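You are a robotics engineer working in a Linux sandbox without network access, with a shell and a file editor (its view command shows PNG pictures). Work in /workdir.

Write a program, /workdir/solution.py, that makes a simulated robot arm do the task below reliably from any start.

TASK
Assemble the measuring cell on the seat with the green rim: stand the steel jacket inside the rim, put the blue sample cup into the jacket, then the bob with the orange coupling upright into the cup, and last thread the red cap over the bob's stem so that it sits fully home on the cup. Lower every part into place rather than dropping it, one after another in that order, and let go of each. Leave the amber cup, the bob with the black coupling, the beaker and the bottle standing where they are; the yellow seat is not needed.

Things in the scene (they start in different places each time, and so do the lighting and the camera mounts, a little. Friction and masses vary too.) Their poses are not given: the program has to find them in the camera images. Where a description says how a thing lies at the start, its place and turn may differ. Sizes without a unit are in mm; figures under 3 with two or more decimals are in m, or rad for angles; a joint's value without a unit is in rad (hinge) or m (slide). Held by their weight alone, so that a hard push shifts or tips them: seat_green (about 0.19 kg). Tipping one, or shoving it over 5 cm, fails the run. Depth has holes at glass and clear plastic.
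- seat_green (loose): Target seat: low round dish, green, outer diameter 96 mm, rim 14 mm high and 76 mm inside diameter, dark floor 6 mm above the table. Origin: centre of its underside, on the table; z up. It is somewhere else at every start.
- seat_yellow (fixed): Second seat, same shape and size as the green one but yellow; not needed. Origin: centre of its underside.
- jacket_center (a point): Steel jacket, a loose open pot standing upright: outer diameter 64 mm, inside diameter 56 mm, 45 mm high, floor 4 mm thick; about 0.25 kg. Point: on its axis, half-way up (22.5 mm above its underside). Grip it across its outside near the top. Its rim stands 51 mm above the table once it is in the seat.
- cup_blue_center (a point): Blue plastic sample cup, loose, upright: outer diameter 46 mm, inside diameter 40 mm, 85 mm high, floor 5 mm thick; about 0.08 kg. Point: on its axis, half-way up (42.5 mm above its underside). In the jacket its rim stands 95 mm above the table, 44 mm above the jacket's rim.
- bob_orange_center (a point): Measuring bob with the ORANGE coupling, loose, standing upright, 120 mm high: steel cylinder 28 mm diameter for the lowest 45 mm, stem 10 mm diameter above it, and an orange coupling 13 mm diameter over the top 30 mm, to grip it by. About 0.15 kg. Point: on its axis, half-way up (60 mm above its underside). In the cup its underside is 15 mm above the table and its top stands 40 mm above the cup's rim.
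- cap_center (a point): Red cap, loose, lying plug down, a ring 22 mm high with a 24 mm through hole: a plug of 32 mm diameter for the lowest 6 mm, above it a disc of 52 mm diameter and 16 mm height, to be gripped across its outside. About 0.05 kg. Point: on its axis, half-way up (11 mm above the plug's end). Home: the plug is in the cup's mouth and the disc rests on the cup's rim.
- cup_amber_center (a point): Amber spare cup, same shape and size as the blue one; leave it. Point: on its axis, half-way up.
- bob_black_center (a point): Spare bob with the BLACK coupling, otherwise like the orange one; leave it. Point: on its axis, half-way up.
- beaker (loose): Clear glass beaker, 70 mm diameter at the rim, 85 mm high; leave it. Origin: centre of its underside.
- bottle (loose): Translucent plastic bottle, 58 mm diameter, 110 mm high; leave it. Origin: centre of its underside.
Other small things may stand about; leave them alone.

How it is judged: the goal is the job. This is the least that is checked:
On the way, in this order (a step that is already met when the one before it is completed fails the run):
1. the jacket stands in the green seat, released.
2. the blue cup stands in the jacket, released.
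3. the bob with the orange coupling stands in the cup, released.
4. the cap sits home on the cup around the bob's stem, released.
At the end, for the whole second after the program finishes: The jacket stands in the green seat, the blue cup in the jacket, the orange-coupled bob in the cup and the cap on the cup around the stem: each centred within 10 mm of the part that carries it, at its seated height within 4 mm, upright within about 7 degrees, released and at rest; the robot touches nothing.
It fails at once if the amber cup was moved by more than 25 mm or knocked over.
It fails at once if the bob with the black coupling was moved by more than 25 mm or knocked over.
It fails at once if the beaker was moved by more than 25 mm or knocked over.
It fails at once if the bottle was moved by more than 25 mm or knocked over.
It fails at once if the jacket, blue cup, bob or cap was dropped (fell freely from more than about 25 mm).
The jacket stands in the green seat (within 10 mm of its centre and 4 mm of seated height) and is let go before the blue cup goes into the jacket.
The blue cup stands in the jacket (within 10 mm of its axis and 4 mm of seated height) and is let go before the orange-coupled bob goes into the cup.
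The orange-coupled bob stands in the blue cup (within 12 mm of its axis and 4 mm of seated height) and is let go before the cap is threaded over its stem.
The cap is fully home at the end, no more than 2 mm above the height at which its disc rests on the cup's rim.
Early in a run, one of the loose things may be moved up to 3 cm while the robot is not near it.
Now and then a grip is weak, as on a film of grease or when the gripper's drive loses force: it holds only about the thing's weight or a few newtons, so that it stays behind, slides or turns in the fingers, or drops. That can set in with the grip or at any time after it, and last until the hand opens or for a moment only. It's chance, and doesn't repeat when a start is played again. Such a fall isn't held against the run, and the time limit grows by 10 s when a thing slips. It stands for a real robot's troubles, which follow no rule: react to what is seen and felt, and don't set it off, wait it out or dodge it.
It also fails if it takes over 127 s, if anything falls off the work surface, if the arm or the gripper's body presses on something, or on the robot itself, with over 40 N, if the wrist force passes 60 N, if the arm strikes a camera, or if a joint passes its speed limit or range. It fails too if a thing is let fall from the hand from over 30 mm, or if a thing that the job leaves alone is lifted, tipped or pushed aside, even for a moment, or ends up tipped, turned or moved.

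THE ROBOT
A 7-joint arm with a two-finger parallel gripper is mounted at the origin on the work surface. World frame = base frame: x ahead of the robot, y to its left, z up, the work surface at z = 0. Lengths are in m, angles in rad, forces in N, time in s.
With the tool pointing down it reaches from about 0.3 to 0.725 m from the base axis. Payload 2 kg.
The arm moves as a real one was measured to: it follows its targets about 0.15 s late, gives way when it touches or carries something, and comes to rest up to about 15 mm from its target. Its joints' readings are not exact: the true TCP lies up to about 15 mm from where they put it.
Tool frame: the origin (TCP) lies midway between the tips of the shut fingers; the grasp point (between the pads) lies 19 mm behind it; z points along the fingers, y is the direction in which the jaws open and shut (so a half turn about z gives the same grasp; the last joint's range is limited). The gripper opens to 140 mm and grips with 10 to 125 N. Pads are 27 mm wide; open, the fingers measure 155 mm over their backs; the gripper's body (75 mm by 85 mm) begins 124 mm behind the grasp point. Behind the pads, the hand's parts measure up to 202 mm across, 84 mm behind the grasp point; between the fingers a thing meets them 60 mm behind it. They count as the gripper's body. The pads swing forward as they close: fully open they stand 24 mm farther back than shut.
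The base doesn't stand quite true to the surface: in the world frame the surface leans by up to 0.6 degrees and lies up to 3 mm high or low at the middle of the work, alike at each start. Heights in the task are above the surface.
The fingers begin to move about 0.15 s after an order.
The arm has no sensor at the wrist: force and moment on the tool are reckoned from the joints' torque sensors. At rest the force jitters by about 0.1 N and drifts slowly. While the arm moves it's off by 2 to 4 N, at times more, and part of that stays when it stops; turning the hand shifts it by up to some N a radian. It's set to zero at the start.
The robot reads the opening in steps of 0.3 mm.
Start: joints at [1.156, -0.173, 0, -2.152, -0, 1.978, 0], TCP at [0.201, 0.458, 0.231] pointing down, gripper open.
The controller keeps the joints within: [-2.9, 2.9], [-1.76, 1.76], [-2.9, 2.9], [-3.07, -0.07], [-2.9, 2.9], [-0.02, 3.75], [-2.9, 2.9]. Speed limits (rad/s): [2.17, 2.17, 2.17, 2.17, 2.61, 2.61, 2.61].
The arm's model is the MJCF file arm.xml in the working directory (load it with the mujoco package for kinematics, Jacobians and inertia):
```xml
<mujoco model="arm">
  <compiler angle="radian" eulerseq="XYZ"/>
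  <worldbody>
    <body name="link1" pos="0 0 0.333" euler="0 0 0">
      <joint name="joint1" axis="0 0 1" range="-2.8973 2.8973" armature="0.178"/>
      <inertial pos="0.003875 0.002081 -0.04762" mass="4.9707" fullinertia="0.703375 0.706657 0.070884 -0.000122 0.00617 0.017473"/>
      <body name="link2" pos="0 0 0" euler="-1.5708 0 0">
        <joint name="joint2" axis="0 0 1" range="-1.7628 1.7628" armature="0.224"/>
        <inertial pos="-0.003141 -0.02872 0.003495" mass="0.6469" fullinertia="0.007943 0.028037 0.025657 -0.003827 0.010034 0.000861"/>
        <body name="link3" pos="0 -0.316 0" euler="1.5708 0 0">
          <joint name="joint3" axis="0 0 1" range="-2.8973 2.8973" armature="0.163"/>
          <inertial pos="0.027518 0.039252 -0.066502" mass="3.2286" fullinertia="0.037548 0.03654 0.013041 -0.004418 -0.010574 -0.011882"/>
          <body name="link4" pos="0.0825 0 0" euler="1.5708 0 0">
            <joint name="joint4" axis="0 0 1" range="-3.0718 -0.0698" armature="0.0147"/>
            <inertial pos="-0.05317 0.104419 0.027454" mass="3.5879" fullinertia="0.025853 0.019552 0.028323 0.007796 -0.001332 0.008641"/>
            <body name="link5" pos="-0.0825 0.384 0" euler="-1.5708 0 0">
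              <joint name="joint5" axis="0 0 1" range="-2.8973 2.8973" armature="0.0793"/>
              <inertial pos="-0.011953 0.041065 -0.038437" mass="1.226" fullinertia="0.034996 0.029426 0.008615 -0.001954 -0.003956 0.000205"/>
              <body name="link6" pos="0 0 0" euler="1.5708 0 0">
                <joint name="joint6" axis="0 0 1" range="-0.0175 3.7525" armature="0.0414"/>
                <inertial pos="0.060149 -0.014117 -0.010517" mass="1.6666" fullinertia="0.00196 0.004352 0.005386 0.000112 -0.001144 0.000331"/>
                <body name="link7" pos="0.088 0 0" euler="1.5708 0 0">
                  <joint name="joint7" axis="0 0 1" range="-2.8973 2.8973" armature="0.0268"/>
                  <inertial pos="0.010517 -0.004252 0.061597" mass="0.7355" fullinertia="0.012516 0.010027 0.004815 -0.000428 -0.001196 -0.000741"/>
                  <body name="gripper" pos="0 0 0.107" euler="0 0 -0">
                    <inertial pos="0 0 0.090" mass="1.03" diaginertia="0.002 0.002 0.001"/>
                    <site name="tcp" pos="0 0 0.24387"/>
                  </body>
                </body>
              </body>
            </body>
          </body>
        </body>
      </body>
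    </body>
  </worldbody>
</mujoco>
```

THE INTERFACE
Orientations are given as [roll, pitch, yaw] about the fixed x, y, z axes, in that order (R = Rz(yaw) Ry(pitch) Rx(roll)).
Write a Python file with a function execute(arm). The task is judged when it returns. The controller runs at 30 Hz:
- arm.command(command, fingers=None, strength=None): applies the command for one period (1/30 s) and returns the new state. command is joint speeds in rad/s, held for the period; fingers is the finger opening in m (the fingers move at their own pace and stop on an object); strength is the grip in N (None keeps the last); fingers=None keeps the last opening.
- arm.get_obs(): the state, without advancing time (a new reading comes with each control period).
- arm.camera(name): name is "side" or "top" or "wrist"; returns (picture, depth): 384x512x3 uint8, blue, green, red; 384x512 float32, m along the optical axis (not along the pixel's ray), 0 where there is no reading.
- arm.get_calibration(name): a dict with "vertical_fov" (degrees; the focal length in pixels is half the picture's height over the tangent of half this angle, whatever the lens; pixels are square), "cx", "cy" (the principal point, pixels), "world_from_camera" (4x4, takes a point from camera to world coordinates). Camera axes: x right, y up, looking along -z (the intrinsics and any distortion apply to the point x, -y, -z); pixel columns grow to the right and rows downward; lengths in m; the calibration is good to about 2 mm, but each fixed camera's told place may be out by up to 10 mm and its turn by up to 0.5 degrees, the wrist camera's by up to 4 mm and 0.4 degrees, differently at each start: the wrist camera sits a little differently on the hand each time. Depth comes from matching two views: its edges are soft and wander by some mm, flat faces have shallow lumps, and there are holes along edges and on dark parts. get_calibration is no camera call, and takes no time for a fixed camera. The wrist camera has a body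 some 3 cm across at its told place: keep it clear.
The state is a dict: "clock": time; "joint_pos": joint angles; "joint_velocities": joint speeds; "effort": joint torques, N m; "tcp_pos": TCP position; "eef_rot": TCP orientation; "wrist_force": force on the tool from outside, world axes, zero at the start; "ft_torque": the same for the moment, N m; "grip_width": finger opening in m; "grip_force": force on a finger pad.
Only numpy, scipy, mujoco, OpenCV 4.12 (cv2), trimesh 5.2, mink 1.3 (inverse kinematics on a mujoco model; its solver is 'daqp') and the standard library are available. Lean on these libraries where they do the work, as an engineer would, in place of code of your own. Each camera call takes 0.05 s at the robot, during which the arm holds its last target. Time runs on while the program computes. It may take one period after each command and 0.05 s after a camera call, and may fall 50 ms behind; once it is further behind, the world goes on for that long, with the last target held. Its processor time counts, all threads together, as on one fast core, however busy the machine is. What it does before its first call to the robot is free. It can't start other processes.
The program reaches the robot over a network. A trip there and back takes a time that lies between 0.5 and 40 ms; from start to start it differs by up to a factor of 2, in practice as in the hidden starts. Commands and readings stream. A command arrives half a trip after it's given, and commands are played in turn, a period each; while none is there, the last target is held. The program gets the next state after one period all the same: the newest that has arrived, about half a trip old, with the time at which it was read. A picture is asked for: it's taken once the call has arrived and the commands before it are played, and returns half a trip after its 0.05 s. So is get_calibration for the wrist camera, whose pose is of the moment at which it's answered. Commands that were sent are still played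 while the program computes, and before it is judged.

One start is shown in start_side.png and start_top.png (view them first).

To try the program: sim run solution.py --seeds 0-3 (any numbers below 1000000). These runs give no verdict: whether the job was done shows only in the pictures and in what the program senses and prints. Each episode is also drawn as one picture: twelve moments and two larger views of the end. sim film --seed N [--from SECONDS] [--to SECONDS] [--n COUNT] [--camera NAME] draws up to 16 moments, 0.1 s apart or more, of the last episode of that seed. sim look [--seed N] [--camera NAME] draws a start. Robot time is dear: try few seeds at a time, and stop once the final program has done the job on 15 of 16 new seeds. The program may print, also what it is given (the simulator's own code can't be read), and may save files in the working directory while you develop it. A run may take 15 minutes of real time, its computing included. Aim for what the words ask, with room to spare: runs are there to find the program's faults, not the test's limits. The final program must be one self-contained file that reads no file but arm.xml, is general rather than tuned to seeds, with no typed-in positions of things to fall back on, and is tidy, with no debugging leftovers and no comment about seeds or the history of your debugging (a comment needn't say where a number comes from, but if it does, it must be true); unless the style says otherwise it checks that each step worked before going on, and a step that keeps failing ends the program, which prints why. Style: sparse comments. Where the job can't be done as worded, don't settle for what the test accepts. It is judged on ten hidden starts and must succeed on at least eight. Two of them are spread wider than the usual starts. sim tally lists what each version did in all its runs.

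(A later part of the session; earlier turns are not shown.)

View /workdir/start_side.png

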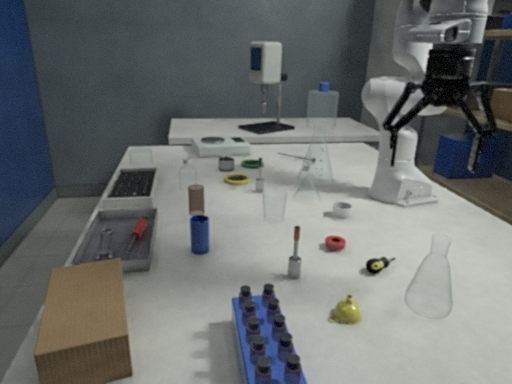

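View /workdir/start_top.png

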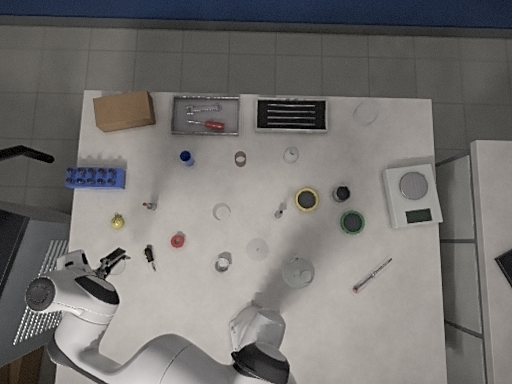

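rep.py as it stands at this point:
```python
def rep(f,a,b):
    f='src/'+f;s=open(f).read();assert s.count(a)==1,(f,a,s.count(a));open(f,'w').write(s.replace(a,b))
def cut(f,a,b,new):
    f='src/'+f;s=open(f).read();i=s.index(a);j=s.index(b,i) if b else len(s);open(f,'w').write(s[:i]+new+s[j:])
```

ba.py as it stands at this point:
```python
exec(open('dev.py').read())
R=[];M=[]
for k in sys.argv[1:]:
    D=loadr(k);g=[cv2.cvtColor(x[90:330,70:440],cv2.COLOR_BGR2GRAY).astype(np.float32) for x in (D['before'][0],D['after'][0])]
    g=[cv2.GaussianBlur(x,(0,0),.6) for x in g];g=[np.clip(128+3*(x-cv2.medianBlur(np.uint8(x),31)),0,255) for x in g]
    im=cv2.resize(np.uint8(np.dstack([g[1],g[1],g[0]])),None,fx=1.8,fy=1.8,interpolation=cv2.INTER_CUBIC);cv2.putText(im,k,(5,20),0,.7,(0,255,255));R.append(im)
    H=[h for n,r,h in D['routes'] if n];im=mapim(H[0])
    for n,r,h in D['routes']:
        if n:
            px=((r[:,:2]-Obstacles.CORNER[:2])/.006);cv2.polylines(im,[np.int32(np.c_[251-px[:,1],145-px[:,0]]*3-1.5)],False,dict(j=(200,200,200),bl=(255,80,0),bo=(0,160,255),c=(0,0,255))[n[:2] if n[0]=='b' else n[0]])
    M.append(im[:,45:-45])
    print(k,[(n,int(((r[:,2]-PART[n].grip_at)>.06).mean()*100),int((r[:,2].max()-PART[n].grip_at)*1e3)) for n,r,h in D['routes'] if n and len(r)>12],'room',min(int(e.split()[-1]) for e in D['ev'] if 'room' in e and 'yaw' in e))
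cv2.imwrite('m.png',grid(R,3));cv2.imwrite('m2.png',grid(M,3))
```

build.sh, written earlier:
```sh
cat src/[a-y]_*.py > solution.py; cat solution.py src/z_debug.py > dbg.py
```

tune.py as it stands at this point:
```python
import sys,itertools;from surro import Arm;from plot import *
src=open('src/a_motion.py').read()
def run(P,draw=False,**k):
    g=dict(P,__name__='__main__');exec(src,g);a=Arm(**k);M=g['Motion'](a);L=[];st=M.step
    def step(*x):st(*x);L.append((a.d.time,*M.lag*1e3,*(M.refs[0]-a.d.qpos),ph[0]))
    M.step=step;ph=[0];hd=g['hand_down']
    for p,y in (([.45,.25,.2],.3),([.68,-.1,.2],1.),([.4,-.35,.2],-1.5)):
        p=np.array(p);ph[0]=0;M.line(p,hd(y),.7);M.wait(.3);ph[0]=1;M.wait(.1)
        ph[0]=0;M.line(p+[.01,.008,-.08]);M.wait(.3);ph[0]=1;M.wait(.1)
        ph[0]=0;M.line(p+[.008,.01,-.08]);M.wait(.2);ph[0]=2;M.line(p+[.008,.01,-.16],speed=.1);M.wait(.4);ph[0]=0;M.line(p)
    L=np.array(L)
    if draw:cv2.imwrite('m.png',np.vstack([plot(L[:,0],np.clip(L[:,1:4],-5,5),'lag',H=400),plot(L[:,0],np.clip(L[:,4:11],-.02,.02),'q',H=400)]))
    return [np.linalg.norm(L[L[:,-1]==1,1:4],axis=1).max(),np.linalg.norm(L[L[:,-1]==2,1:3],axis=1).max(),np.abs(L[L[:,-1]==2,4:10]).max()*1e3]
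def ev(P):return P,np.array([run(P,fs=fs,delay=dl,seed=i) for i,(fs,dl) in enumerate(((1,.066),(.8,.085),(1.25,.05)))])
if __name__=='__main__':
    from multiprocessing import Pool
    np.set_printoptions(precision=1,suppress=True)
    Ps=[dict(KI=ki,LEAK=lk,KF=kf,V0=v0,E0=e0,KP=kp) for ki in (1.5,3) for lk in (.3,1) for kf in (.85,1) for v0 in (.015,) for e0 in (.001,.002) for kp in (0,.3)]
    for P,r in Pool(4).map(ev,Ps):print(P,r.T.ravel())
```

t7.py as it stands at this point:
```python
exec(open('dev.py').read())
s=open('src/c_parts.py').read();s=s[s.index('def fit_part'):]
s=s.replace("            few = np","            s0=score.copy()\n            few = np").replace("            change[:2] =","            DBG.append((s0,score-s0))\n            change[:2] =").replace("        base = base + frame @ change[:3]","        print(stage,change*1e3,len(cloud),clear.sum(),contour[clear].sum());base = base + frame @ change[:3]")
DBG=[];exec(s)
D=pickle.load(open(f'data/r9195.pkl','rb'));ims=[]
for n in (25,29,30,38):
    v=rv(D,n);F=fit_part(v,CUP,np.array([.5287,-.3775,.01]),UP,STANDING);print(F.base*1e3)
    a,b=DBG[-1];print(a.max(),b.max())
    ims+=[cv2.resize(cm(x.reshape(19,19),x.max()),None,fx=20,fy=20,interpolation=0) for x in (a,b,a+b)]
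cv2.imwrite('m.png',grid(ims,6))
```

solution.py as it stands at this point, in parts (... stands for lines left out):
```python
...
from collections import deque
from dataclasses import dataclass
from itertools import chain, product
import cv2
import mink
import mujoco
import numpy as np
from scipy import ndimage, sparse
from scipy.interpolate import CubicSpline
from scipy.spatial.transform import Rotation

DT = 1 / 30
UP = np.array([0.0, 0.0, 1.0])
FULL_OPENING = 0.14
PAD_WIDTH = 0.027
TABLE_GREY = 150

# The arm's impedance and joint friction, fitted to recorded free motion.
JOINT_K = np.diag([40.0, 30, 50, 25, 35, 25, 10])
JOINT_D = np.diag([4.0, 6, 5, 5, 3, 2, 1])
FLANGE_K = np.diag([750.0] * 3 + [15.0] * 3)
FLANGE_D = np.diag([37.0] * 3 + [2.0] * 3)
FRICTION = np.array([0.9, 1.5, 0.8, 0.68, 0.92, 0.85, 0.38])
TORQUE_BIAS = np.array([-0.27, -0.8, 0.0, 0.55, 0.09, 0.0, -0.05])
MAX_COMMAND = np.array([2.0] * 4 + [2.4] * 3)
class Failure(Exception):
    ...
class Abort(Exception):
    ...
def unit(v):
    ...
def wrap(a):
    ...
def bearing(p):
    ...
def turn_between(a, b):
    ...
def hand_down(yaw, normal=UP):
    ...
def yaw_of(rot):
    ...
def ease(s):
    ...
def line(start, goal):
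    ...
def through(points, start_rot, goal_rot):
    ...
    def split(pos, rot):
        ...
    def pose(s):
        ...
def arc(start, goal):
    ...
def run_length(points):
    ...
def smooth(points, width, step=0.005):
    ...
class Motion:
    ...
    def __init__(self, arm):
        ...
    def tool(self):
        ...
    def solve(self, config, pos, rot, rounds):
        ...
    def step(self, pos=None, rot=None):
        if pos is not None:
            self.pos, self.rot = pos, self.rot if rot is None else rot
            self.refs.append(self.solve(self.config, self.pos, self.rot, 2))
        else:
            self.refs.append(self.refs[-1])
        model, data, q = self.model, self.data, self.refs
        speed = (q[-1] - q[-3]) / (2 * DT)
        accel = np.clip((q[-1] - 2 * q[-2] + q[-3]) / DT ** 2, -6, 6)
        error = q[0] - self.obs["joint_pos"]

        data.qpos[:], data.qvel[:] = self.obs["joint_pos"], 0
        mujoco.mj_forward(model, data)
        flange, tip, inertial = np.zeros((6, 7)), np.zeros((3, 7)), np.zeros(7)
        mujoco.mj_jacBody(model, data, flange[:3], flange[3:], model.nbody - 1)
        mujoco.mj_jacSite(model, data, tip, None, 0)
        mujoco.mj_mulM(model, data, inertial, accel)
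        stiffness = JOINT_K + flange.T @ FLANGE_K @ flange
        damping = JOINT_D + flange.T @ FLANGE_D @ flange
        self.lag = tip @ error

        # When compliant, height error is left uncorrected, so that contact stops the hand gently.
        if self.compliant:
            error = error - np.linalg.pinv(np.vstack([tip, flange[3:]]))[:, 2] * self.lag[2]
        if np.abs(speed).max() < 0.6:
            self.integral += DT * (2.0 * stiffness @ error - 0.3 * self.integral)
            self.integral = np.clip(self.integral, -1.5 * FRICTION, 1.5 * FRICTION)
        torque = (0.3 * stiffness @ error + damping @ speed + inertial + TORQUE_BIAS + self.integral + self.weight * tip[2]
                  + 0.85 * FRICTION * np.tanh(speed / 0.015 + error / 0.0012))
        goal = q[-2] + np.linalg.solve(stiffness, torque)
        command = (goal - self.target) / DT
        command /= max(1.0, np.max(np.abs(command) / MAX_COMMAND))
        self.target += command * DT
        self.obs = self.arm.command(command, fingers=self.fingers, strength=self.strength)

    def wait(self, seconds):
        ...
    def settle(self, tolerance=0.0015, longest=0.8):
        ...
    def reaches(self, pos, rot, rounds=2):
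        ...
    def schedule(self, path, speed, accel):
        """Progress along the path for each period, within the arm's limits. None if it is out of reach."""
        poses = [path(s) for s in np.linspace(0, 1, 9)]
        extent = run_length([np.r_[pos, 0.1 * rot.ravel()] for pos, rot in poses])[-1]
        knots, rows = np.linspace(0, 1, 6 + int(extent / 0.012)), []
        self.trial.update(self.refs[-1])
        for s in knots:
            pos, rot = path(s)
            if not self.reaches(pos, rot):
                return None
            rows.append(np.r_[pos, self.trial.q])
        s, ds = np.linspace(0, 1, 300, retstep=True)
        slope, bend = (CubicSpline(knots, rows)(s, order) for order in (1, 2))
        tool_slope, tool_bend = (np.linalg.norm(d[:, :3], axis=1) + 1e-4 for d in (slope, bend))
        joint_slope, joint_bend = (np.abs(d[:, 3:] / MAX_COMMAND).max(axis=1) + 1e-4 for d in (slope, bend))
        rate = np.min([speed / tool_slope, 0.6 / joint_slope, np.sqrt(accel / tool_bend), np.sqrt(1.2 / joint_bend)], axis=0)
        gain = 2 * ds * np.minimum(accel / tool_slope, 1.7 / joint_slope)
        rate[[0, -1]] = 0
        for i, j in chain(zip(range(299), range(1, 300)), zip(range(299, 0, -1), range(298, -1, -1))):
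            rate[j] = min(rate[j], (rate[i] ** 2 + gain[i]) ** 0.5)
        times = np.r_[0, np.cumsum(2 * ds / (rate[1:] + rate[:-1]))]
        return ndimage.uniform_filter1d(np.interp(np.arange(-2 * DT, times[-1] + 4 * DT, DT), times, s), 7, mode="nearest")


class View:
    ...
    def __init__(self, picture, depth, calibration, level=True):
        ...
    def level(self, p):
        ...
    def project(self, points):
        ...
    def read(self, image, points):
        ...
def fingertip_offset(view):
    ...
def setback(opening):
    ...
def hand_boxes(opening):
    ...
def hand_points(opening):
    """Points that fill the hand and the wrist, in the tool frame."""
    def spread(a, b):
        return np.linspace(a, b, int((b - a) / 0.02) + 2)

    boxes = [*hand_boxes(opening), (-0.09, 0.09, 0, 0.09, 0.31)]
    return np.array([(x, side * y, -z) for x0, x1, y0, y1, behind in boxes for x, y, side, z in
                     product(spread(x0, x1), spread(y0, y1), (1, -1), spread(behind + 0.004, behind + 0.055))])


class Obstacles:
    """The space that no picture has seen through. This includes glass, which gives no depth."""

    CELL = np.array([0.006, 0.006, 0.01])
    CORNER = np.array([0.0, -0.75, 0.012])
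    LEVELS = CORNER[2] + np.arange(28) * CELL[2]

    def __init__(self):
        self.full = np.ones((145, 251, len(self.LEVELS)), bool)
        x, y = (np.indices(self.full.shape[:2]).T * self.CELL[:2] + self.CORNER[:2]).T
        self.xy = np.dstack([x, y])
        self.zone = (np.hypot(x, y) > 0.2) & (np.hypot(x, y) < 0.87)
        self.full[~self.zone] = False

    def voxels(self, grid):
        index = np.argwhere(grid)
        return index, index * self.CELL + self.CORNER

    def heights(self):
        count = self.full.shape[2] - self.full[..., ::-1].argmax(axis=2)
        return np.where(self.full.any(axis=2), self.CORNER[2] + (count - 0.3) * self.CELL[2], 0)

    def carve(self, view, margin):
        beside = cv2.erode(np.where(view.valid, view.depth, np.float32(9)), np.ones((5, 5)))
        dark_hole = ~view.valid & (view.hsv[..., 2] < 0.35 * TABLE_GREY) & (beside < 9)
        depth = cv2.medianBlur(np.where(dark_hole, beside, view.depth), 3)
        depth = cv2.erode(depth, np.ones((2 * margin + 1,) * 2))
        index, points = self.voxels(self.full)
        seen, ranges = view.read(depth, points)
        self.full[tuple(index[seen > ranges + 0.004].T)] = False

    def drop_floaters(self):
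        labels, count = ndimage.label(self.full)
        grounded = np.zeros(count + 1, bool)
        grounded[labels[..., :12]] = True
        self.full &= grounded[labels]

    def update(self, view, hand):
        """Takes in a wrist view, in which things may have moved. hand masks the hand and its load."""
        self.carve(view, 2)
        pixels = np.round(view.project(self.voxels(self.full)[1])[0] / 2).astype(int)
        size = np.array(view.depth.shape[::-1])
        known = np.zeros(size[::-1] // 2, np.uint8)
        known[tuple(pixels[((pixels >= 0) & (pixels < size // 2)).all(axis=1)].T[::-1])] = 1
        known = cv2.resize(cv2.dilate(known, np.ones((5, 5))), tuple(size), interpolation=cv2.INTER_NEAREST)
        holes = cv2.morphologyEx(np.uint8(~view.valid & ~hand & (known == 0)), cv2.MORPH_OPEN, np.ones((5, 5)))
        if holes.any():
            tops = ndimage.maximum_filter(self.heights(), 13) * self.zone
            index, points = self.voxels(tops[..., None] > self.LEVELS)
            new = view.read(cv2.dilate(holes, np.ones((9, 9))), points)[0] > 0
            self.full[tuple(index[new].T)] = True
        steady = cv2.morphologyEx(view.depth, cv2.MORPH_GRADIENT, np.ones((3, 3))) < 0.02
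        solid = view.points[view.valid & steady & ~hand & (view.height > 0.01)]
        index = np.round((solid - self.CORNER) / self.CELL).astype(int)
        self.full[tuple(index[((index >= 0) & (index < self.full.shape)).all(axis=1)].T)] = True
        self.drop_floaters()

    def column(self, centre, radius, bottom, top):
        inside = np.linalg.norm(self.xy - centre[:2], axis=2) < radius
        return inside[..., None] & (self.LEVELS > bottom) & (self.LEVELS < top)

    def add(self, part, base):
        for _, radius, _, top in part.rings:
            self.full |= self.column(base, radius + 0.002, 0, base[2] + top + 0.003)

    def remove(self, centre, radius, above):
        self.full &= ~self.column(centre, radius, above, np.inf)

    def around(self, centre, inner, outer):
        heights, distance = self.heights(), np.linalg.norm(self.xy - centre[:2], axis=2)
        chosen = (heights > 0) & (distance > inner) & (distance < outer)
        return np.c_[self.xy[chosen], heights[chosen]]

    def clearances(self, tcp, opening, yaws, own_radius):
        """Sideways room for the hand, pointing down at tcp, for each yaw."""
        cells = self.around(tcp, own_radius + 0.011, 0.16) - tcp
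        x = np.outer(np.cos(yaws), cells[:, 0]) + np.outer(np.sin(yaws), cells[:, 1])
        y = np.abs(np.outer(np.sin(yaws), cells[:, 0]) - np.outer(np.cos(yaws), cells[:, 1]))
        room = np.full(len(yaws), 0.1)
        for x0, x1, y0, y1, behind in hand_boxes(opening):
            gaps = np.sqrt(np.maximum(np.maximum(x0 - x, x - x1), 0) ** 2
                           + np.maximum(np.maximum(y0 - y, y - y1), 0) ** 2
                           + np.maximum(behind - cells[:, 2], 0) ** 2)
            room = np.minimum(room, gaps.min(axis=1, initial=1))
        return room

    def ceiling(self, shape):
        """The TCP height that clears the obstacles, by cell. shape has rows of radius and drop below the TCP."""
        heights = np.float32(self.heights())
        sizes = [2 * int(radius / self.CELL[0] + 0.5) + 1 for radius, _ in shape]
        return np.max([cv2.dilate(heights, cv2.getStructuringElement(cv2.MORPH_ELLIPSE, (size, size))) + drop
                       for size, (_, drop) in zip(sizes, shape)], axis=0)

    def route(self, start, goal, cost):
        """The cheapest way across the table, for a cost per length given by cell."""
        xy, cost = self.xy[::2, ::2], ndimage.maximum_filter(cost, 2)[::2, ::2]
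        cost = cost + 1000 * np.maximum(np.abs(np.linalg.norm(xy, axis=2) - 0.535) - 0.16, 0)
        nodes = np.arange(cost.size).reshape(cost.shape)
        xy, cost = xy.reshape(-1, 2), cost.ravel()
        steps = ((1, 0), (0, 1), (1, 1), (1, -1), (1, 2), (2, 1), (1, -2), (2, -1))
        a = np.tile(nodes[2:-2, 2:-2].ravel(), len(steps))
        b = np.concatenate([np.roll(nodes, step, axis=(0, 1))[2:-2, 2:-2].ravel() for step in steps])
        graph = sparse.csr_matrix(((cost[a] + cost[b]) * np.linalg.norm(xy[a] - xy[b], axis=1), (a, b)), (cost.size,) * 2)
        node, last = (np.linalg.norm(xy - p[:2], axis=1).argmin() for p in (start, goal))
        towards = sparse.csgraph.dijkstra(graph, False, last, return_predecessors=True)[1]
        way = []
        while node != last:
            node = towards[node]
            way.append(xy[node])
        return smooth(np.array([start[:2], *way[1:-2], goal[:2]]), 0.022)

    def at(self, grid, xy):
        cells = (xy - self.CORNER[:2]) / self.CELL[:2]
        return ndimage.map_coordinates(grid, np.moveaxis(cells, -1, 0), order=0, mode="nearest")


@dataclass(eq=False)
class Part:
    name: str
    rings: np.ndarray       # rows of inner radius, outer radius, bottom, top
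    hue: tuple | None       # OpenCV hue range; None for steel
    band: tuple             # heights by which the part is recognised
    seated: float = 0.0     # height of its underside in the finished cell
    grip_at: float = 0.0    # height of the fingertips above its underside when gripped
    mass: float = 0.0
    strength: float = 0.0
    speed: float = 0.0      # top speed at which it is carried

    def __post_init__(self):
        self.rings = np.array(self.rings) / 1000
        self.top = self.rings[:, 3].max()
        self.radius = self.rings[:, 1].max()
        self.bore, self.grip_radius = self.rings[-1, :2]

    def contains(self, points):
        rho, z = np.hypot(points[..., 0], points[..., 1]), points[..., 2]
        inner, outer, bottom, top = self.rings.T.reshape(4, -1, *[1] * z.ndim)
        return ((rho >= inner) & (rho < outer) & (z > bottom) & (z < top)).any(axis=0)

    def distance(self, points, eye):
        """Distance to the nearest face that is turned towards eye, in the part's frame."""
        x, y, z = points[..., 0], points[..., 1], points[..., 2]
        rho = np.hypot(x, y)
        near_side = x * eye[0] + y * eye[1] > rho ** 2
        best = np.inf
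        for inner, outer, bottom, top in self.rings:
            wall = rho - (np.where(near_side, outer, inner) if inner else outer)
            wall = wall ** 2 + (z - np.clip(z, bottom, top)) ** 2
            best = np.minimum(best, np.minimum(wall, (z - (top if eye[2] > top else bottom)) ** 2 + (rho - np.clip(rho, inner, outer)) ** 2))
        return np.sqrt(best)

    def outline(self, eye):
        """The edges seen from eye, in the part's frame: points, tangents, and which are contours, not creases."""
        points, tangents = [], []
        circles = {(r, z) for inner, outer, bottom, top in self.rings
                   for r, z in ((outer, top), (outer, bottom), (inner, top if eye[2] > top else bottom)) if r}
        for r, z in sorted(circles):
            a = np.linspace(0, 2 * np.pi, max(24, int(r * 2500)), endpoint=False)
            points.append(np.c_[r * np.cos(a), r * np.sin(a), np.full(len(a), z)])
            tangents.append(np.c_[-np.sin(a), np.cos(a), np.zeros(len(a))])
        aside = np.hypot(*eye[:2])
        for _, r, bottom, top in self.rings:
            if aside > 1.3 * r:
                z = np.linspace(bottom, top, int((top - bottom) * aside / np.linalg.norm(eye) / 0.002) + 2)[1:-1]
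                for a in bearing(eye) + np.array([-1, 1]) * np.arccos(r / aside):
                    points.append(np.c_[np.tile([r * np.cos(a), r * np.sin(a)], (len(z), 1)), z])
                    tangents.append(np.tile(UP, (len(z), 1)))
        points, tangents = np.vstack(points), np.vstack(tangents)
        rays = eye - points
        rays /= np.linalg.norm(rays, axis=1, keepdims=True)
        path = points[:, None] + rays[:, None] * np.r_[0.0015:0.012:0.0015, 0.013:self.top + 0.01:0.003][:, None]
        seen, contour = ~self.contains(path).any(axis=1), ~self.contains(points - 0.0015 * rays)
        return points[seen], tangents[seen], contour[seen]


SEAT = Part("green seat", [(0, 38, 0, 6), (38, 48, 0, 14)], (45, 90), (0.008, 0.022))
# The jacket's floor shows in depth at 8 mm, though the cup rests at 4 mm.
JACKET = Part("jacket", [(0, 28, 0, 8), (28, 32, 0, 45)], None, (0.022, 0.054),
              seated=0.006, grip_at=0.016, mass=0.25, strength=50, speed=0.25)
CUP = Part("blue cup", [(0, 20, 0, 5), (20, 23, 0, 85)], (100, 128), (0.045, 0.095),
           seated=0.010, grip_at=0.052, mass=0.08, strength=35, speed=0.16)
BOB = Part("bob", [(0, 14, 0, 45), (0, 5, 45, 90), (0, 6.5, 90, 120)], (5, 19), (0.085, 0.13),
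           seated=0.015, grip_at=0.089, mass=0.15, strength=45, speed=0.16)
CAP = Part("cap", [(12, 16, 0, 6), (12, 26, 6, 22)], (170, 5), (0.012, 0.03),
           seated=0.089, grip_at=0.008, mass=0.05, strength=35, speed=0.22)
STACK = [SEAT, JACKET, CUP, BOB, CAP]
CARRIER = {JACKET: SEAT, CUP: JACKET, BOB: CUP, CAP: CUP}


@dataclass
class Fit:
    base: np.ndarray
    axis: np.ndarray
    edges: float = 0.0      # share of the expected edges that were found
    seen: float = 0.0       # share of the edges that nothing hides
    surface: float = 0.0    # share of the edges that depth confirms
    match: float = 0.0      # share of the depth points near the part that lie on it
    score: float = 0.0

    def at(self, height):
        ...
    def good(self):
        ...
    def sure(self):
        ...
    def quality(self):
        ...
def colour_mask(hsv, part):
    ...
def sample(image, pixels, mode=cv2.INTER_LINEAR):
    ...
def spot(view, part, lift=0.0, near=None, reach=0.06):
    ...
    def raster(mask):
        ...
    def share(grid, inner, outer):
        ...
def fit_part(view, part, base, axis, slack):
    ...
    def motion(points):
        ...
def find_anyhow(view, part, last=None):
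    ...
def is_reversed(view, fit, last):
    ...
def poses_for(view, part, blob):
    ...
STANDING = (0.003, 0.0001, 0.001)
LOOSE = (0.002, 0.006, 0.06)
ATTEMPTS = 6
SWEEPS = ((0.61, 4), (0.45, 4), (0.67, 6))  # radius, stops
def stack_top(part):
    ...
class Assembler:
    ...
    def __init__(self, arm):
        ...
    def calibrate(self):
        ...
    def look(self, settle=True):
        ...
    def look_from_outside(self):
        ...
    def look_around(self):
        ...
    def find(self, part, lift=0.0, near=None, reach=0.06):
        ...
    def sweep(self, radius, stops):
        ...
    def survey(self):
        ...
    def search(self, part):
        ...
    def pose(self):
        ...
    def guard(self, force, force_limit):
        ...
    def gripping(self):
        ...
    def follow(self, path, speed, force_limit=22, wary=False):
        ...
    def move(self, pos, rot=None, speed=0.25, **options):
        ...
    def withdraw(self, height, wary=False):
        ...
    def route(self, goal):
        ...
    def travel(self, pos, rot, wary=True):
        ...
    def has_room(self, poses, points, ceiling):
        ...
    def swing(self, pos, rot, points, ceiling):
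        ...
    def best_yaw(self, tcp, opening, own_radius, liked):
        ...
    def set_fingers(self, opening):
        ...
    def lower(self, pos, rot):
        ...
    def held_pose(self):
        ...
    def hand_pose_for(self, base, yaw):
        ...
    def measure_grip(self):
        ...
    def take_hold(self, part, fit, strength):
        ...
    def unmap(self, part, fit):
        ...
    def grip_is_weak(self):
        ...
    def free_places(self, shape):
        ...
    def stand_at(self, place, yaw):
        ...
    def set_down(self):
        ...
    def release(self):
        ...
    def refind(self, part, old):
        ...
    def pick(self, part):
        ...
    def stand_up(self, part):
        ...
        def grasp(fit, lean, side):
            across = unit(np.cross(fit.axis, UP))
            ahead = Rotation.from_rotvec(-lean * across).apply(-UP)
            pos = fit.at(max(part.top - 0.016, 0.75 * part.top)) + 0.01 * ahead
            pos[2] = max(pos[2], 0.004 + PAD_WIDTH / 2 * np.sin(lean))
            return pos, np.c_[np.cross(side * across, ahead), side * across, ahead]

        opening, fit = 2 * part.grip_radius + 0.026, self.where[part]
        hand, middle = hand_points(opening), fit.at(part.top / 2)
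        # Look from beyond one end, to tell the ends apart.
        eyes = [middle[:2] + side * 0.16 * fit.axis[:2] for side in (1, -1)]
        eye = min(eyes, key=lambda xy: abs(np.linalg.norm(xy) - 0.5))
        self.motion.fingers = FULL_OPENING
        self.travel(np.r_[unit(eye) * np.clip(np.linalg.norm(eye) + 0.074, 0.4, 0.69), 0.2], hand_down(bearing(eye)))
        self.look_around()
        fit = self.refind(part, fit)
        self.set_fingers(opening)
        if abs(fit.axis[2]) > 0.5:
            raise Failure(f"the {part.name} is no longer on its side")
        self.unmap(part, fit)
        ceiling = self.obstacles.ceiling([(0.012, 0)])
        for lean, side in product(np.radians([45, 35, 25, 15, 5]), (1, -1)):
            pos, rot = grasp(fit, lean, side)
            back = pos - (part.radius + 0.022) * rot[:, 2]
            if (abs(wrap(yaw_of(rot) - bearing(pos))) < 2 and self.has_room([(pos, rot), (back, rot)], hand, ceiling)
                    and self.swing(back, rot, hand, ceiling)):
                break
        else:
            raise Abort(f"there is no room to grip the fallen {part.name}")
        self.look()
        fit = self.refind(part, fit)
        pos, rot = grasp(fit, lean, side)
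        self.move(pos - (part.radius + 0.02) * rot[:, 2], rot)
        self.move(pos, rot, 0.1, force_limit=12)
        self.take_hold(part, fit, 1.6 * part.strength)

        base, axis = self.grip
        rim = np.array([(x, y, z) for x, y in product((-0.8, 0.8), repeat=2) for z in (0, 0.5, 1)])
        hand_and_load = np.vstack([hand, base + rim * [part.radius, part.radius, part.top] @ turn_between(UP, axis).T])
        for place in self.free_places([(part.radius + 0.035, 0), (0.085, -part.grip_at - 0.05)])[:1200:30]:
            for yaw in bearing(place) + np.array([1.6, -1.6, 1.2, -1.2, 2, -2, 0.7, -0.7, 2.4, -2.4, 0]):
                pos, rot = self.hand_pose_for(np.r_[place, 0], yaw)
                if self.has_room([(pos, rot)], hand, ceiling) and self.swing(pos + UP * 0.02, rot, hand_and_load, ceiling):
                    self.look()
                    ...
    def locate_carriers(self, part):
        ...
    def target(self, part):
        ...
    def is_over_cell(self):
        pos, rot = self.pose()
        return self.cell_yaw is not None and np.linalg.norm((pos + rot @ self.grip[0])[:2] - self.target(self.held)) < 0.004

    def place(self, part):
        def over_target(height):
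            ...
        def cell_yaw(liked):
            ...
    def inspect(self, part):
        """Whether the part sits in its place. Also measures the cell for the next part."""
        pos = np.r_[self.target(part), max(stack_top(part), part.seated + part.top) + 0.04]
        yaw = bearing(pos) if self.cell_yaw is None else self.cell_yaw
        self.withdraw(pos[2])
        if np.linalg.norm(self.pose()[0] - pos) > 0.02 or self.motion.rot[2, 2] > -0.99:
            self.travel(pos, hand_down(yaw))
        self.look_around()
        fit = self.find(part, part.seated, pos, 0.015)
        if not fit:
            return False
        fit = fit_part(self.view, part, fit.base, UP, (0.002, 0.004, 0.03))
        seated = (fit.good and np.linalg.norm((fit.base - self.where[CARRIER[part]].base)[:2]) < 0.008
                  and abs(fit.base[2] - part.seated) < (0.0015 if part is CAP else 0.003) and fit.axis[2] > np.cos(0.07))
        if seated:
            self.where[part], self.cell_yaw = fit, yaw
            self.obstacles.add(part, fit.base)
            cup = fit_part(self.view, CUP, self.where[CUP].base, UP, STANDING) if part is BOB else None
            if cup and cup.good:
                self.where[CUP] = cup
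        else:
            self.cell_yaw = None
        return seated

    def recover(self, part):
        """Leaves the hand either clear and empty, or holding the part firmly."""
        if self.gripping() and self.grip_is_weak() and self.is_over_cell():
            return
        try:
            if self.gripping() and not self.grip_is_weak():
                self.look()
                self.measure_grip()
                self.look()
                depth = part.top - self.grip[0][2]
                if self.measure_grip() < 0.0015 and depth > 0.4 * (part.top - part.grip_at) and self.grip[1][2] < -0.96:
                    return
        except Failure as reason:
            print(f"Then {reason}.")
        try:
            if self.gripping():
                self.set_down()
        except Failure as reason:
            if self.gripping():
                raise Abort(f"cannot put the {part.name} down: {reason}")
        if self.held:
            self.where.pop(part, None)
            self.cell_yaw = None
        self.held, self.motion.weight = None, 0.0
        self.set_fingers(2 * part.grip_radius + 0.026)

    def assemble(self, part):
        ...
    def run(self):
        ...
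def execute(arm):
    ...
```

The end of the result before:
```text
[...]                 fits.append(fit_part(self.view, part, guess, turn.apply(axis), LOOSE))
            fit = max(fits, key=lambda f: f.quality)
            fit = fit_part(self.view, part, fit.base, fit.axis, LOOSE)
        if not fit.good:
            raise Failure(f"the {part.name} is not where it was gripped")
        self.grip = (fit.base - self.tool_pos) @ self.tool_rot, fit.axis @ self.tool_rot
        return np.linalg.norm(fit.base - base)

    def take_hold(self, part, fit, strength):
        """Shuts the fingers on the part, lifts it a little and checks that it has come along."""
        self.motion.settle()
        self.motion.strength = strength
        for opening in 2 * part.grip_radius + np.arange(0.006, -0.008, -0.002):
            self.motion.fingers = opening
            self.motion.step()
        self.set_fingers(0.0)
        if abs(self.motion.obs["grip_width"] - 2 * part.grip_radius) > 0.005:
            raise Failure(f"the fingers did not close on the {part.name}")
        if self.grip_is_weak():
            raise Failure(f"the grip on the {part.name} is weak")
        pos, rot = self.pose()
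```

```bash
cd /workdir && python - <<'E'
from rep import *
rep('a_motion.py',"""        torque = (0.3 * stiffness @ error + damping @ speed + inertial + TORQUE_BIAS + self.integral + self.weight * tip[2]
                  + 0.85""","""        torque = (0.3 * stiffness @ error + damping @ speed + inertial + TORQUE_BIAS + self.integral
                  + self.weight * tip[2] + 0.85""")
rep('a_motion.py',"""        rate = np.min([speed / tool_slope, 0.6 / joint_slope, np.sqrt(accel / tool_bend), np.sqrt(1.2 / joint_bend)], axis=0)
""","""        rate = np.min([speed / tool_slope, 0.6 / joint_slope,
                       np.sqrt(accel / tool_bend), np.sqrt(1.2 / joint_bend)], axis=0)
""")
rep('a_motion.py',"""        return ndimage.uniform_filter1d(np.interp(np.arange(-2 * DT, times[-1] + 4 * DT, DT), times, s), 7, mode="nearest")
""","""        progress = np.interp(np.arange(-2 * DT, times[-1] + 4 * DT, DT), times, s)
        return ndimage.uniform_filter1d(progress, 7, mode="nearest")
""")
rep('a_motion.py',"# The arm's impedance and joint friction, fitted to recorded free motion.","# Model of the arm's impedance and joint friction.")
rep('b_view.py',"""        graph = sparse.csr_matrix(((cost[a] + cost[b]) * np.linalg.norm(xy[a] - xy[b], axis=1), (a, b)), (cost.size,) * 2)
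""","""        weights = (cost[a] + cost[b]) * np.linalg.norm(xy[a] - xy[b], axis=1)
        graph = sparse.csr_matrix((weights, (a, b)), (cost.size,) * 2)
""")
rep('b_view.py',"hand masks the hand and its load.","hand masks the hand's own pixels.")
rep('c_parts.py',"""            best = np.minimum(best, np.minimum(wall, (z - (top if eye[2] > top else bottom)) ** 2 + (rho - np.clip(rho, inner, outer)) ** 2))
""","""            end = (z - (top if eye[2] > top else bottom)) ** 2 + (rho - np.clip(rho, inner, outer)) ** 2
            best = np.minimum(best, np.minimum(wall, end))
""")
rep('d_task.py',"""                if self.has_room([(pos, rot)], hand, ceiling) and self.swing(pos + UP * 0.02, rot, hand_and_load, ceiling):
""","""                if (self.has_room([(pos, rot)], hand, ceiling)
                        and self.swing(pos + UP * 0.02, rot, hand_and_load, ceiling)):
""")
rep('d_task.py',"""        return self.cell_yaw is not None and np.linalg.norm((pos + rot @ self.grip[0])[:2] - self.target(self.held)) < 0.004
""","""        base = pos + rot @ self.grip[0]
        return self.cell_yaw is not None and np.linalg.norm(base[:2] - self.target(self.held)) < 0.004
""")
rep('d_task.py',"""                  and abs(fit.base[2] - part.seated) < (0.0015 if part is CAP else 0.003) and fit.axis[2] > np.cos(0.07))
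""","""                  and abs(fit.base[2] - part.seated) < (0.0015 if part is CAP else 0.003)
                  and fit.axis[2] > np.cos(0.07))
""")
rep('d_task.py','print(f"Then {reason}.")','print(f"Giving up this grip: {reason}.")')
rep('c_parts.py',"    score: float = 0.0\n","    score: float = 0.0      # how well its top view matched\n")
E
sh build.sh; awk 'length>120' solution.py; cat src/z_debug.py | head -80; time sim run dbg.py --seeds 110-113
```

```text

import pickle,zlib,traceback
np.set_printoptions(precision=1,suppress=True,linewidth=200)
D=dict(log=[],views=[],fits=[],ev=[]);A=[None]
def now():return round(A[0].motion.obs['clock'],2) if A[0] else 0
def P(*a):D['ev'].append(' '.join(map(str,(now(),)+a)))
_step=Motion.step
INJECT={} #inj
def step(s,*a):
    h=A[0] and A[0].held
    if h and h.name in INJECT:
        st=D.setdefault('inj'+h.name,[now(),0]);p=A[0].pose()[0];d=np.linalg.norm(p[:2]-A[0].target(h))
        if (st[1] or (d<INJECT[h.name] if INJECT[h.name]<1 else now()>st[0]+INJECT[h.name])) and st[1]<3:
            if not st[1]:P('!! inject',h.name,A[0].pose()[0]*1e3)
            st[1]+=1;s.fingers=2*h.grip_radius+.002
        elif st[1] in(3,4,5,6):
            st[1]+=1
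            if st[1]==7:s.fingers=0
    _step(s,*a);D['log'].append(dict(s.obs,lag=s.lag,ref=s.pos,qt=s.target.copy(),held=A[0].held.name if A[0] and A[0].held else ''))
Motion.step=step
_vi=View.__init__
def vi(s,p,d,c,**k):
    s.n=len(D['views']);D['views'].append((now(),p,(d*2e4).clip(0,65535).astype(np.uint16),dict(c),k));_vi(s,p,d,c,**k)
View.__init__=vi
_fit=fit_part
def fit_part(v,part,base,axis,slack,*a,**k):
    f=_fit(v,part,base,axis,slack,*a,**k);D['fits'].append((v.n,part.name,base,axis,slack,dict(vars(f))))
    P('     fit',v.n,part.name,f.base*1e3,'d',(f.base-base)*1e3,'ax',np.degrees(f.axis),'e%.2f v%.2f s%.2f m%.2f'%(f.edges,f.seen,f.surface,f.match));return f
def wrapm(name):
    if not hasattr(Assembler,name):return
    f=getattr(Assembler,name)
    def g(s,*a,**k):
        A[0]=s
        if name in LOUD:P(name,*[getattr(x,'name','') for x in a])
        try:r=f(s,*a,**k)
        except (Failure,Abort) as e:
            if not hasattr(e,'said'):e.said=1;P('!!',name,e)
            raise
        if name=='best_yaw':P('   yaw',round(r[0]-bearing(a[0]),2),'room',round(r[1]*1e3))
        if name=='measure_grip':P('   grip',s.grip[0]*1e3,np.degrees(s.grip[1][:2]),'w',round(s.motion.obs['grip_width']*1e3,1),'f',round(s.motion.obs['grip_force'],1),'held at',s.held_pose()[0]*1e3)
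        if name=='lower':P('   lowered short',round((s.motion.obs['tcp_pos']+s.offset-a[0])[2]*1e3,1),'lag',s.motion.lag*1e3)
        if name=='travel':P('   travelled',s.pose()[0]*1e3)
        if name=='inspect':P('   in_place',a[0].name,r, *([(s.where[a[0]].base-s.where[CARRIER[a[0]]].base)[:2]*1e3] if r else []))
        if name=='route':P('   route',len(r)*5,'z',(r[:,2][::max(1,len(r)//8)]*1e3).round());D.setdefault('routes',[]).append((s.held and s.held.name,r.copy(),s.obstacles.heights() if s.held else None))
        if name=='swing':P('   swing',r,a[0]*1e3,a[1][:,2],s.motion.obs['joint_pos'])
        if name=='search':P('!! found',s.where[a[0]].base*1e3,s.where[a[0]].axis.round(2).tolist())
        if name=='measure_grip' and r>.0025:P('!! moved in hand',round(r*1e3,1))
        if name=='survey':D['map']=s.obstacles.heights()
        return r
    setattr(Assembler,name,g)
LOUD=('pick','place','lower','release','survey','recover','stand_up','set_down','search','turn_over')
for n in LOUD+('best_yaw','measure_grip','travel','inspect','run','route','follow','swing','take_hold'):wrapm(n)
_ex=execute
def execute(arm):
    try:_ex(arm)
    except Exception:print(traceback.format_exc())
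    S=A[0];print('end',now())
    if not S.held:
        S.withdraw(.3);S.follow(arc((S.motion.pos,S.motion.rot),(np.array([.201,.4566,.3]),hand_down(1.156))),.7);S.motion.wait(.3);D['after']=[arm.camera(n)[0] for n in('top','side')]
    D['before']=[D['views'][1][1],D['views'][2][1]]
    k=zlib.crc32(arm.get_calibration('top')['world_from_camera'].tobytes())%10000
    print('id',k,'t',now());print(*[e for e in D['ev'] if '!!' in e or 'in_place' in e],sep='\n')
    D['map2']=A[0].obstacles.heights()
    open(f'data/r{k}.txt','w').write('\n'.join(D['ev'])+'\n')
    import gzip;V=D.pop('views');pickle.dump(D,open(f'data/r{k}.pkl','wb'))
    for i in range(0,len(V),30):pickle.dump(V[i:i+30],open(f'data/r{k}_{i//30}.vw','wb'))
seed 110: ran (71.66 s, 2.44 s of it while the program computed)
  peaks (forces smoothed over 0.04 s; joint_speed as a share of its limit): {'wrist_N': 6.15, 'joint_speed': 0.55}
  printed:
    The cell is assembled.
    end 66.79
    id 1502 t 70.11
    24.7    in_place jacket True [-1.   0.8]
    39.02    in_place blue cup True [-0.3  1.4]
    55.43    in_place bob True [0.  0.3]
    66.79    in_place cap True [-1.2  1.1]
seed 111: ran (69.48 s, 2.31 s of it while the program computed)
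  peaks (forces smoothed over 0.04 s; joint_speed as a share of its limit): {'wrist_N': 6.15, 'joint_speed': 0.54}
  printed:
    The cell is assembled.
    end 65.28
    id 3542 t 67.97
    23.73    in_place jacket True [-0.1 -0.2]
    37.72    in_place blue cup True [-0.3 -0.2]
    52.67    in_place bob True [-0.1  0.7]
    65.28    in_place cap True [-0.7  0.1]
seed 112: ran (69.15 s, 2.39 s of it while the program computed)
  peaks (forces smoothed over 0.04 s; joint_speed as a share of its limit): {'wrist_N': 5.03, 'joint_speed': 0.56}
  printed:
    Trying again: the grip on the blue cup gave way.
    The cell is assembled.
    end 64.68
    id 1908 t 67.65
    26.82    in_place jacket True [ 0.3 -0.3]
    31.96 !! follow the grip on the blue cup gave way
    32.09 !! moved in hand 2.6
    40.58    in_place blue cup True [-0.6  0.3]
    53.65    in_place bob True [-0.5  1.5]
    64.68    in_place cap True [-1.   0.3]
seed 113: ran (88.28 s, 2.33 s of it while the program computed)
  peaks (forces smoothed over 0.04 s; joint_speed as a share of its limit): {'wrist_N': 6.23, 'joint_speed': 0.53}
  printed:
    Trying again: the grip on the blue cup is weak.
    Trying again: the grip on the blue cup gave way.
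    The cell is assembled.
    end 84.39
    id 1797 t 86.8
    25.77    in_place jacket True [ 0.1 -0.3]
    30.9 !! take_hold the grip on the blue cup is weak
    36.24 !! follow the grip on the blue cup gave way
    53.33    in_place blue cup True [0.4 0.2]
    68.72    in_place bob True [-0.  0.]
    84.39    in_place cap True [-0.  -0.2]
seed 110 drawn, picture: /workdir/pics/film_41_110.png
seed 111 drawn, picture: /workdir/pics/film_41_111.png
seed 112 drawn, picture: /workdir/pics/film_41_112.png
seed 113 drawn, picture: /workdir/pics/film_41_113.png
4 run

real	2m20.281s
user	0m0.026s
sys	0m0.010s
```

```bash
cd /workdir && python ba.py 1502 3542 1908 1797; sim tally | tail -3; grep -v "fit " data/r1797.txt | sed -n 20,90p
```

View /workdir/m.png

View /workdir/pics/film_41_113.png

```text
1502 [('jacket', 0, 46), ('blue cup', 26, 77), ('bob', 18, 117), ('cap', 75, 155)] room 19
3542 [('jacket', 0, 46), ('blue cup', 25, 76), ('bob', 22, 116), ('cap', 38, 155)] room 34
1908 [('jacket', 0, 50), ('blue cup', 28, 77), ('blue cup', 29, 79), ('bob', 41, 117), ('cap', 90, 155)] room 27
1797 [('jacket', 25, 80), ('blue cup', 17, 76), ('blue cup', 17, 76), ('bob', 21, 116), ('cap', 38, 155)] room 51
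version 12, dbg.py: 8 runs, on seeds 100-107; peak wrist force 6 N, highest fall 0 mm, largest shift of a thing to be left alone 0 mm
version 13, dbg.py: 4 runs, on seeds 110-113; peak wrist force 6 N, highest fall 0 mm, largest shift of a thing to be left alone 0 mm
The program as it stands hasn't run.
24.55 release
25.77    in_place jacket True [ 0.1 -0.3]
25.77 pick blue cup
25.77    yaw 0.0 room 64
25.77    route 655 z [ 91.  91.  97. 113. 136. 137. 114. 112. 134.]
28.25    travelled [ 302.9 -313.4  135. ]
28.52    yaw 0.0 room 64
30.9 !! take_hold the grip on the blue cup is weak
30.9 recover blue cup
31.3 pick blue cup
31.3    yaw 0.0 room 63
31.3    route 15 z [135. 135. 135.]
32.27    travelled [ 304.4 -315.3  135. ]
32.4    yaw 0.0 room 64
35.23    grip [ 0.8 -0.3 51.8] [-0.3  0.2] w 43.7 f 34.7 held at [ 306.5 -316.4   11.2]
35.23 place blue cup
35.23    yaw 0.0 room 100
35.23    route 675 z [ 91.  91.  91.  94.  95.  91.  91. 113. 129.]
36.24 !! follow the grip on the blue cup gave way
36.24 recover blue cup
36.24 set_down
36.64 lower  
38.48    lowered short -4.6 lag [-0.7 -0.3 -1.9]
38.48 release
39.84 pick blue cup
39.84    yaw 0.01 room 67
39.84    route 15 z [135. 135. 135.]
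40.54    travelled [ 306. -312.  135.]
40.67    yaw 0.0 room 67
43.51    grip [ 1.  -0.1 51.7] [-0.4  0.1] w 43.7 f 34.7 held at [ 306.8 -311.9   11.2]
43.51 place blue cup
43.51    yaw 0.0 room 100
43.51    route 670 z [ 91.  91.  91.  95.  94.  91.  91. 117. 129.]
48.69    travelled [404.  288.9 128.7]
49.26    grip [ 0.7 -0.1 51.7] [-0.1  0.1] w 43.7 f 34.6 held at [403.2 289.   68.8]
50.01 lower  
52.11    lowered short -0.7 lag [-0.1 -0.6 -2.8]
52.11    grip [ 0.7 -0.4 51.4] [-0.2  0.3] w 43.7 f 34.9 held at [405.1 289.6   9.8]
52.11 release
53.33    in_place blue cup True [0.4 0.2]
53.33 pick bob
53.33    yaw 0.0 room 66
53.33    route 590 z [135. 135. 135. 135. 135. 137. 137. 146. 167.]
55.47    travelled [ 513.7 -259.8  170. ]
55.63    yaw 0.01 room 65
58.48    grip [ 1.  -0.5 89. ] [-0.5  0.3] w 10.7 f 43.7 held at [ 516.7 -262.9   12.5]
58.48 place bob
58.48    yaw 0.0 room 100
58.48    route 680 z [126. 126. 126. 126. 126. 126. 134. 200.]
63.75    travelled [405.  289.2 206. ]
64.25    grip [ 1.  -0.5 89.2] [-0.6  0.5] w 10.7 f 43.8 held at [404.1 289.3 113.1]
64.87 lower  
67.5    lowered short 0.1 lag [-0.1 -0.7 -3. ]
67.5    grip [ 0.1  0.3 89. ] [-0.1  0.1] w 10.7 f 44.1 held at [405.6 288.3  15.3]
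67.5 release
68.72    in_place bob True [-0.  0.]
68.72 pick cap
68.72    yaw 0.0 room 100
68.72    route 710 z [175. 157. 133. 115. 137. 137. 132. 105.  78.]
71.33    travelled [ 522.6 -350.9   72. ]
71.47    yaw 0.0 room 100
74.17    grip [ 0.2 -0.1  6.5] [-0.   0.2] w 49.4 f 34.7 held at [ 526.5 -353.5   11.9]
74.17 place cap
74.17    yaw 0.0 room 100
74.17    route 945 z [ 36.  36.  36.  36.  72.  97.  37. 111. 163.]
79.72    travelled [404.9 288.7 163.5]
80.36    grip [-0.1  0.1  6.5] [-0.   0.1] w 49.4 f 34.7 held at [404.5 287.7 152.7]
80.97 lower  
83.14    lowered short -0.2 lag [-0.1 -0.6 -3. ]
83.14    grip [-0.8  0.   6.4] [ 0.2 -0.2] w 49.4 f 35.0 held at [404.9 288.8  89. ]
83.14 release
```

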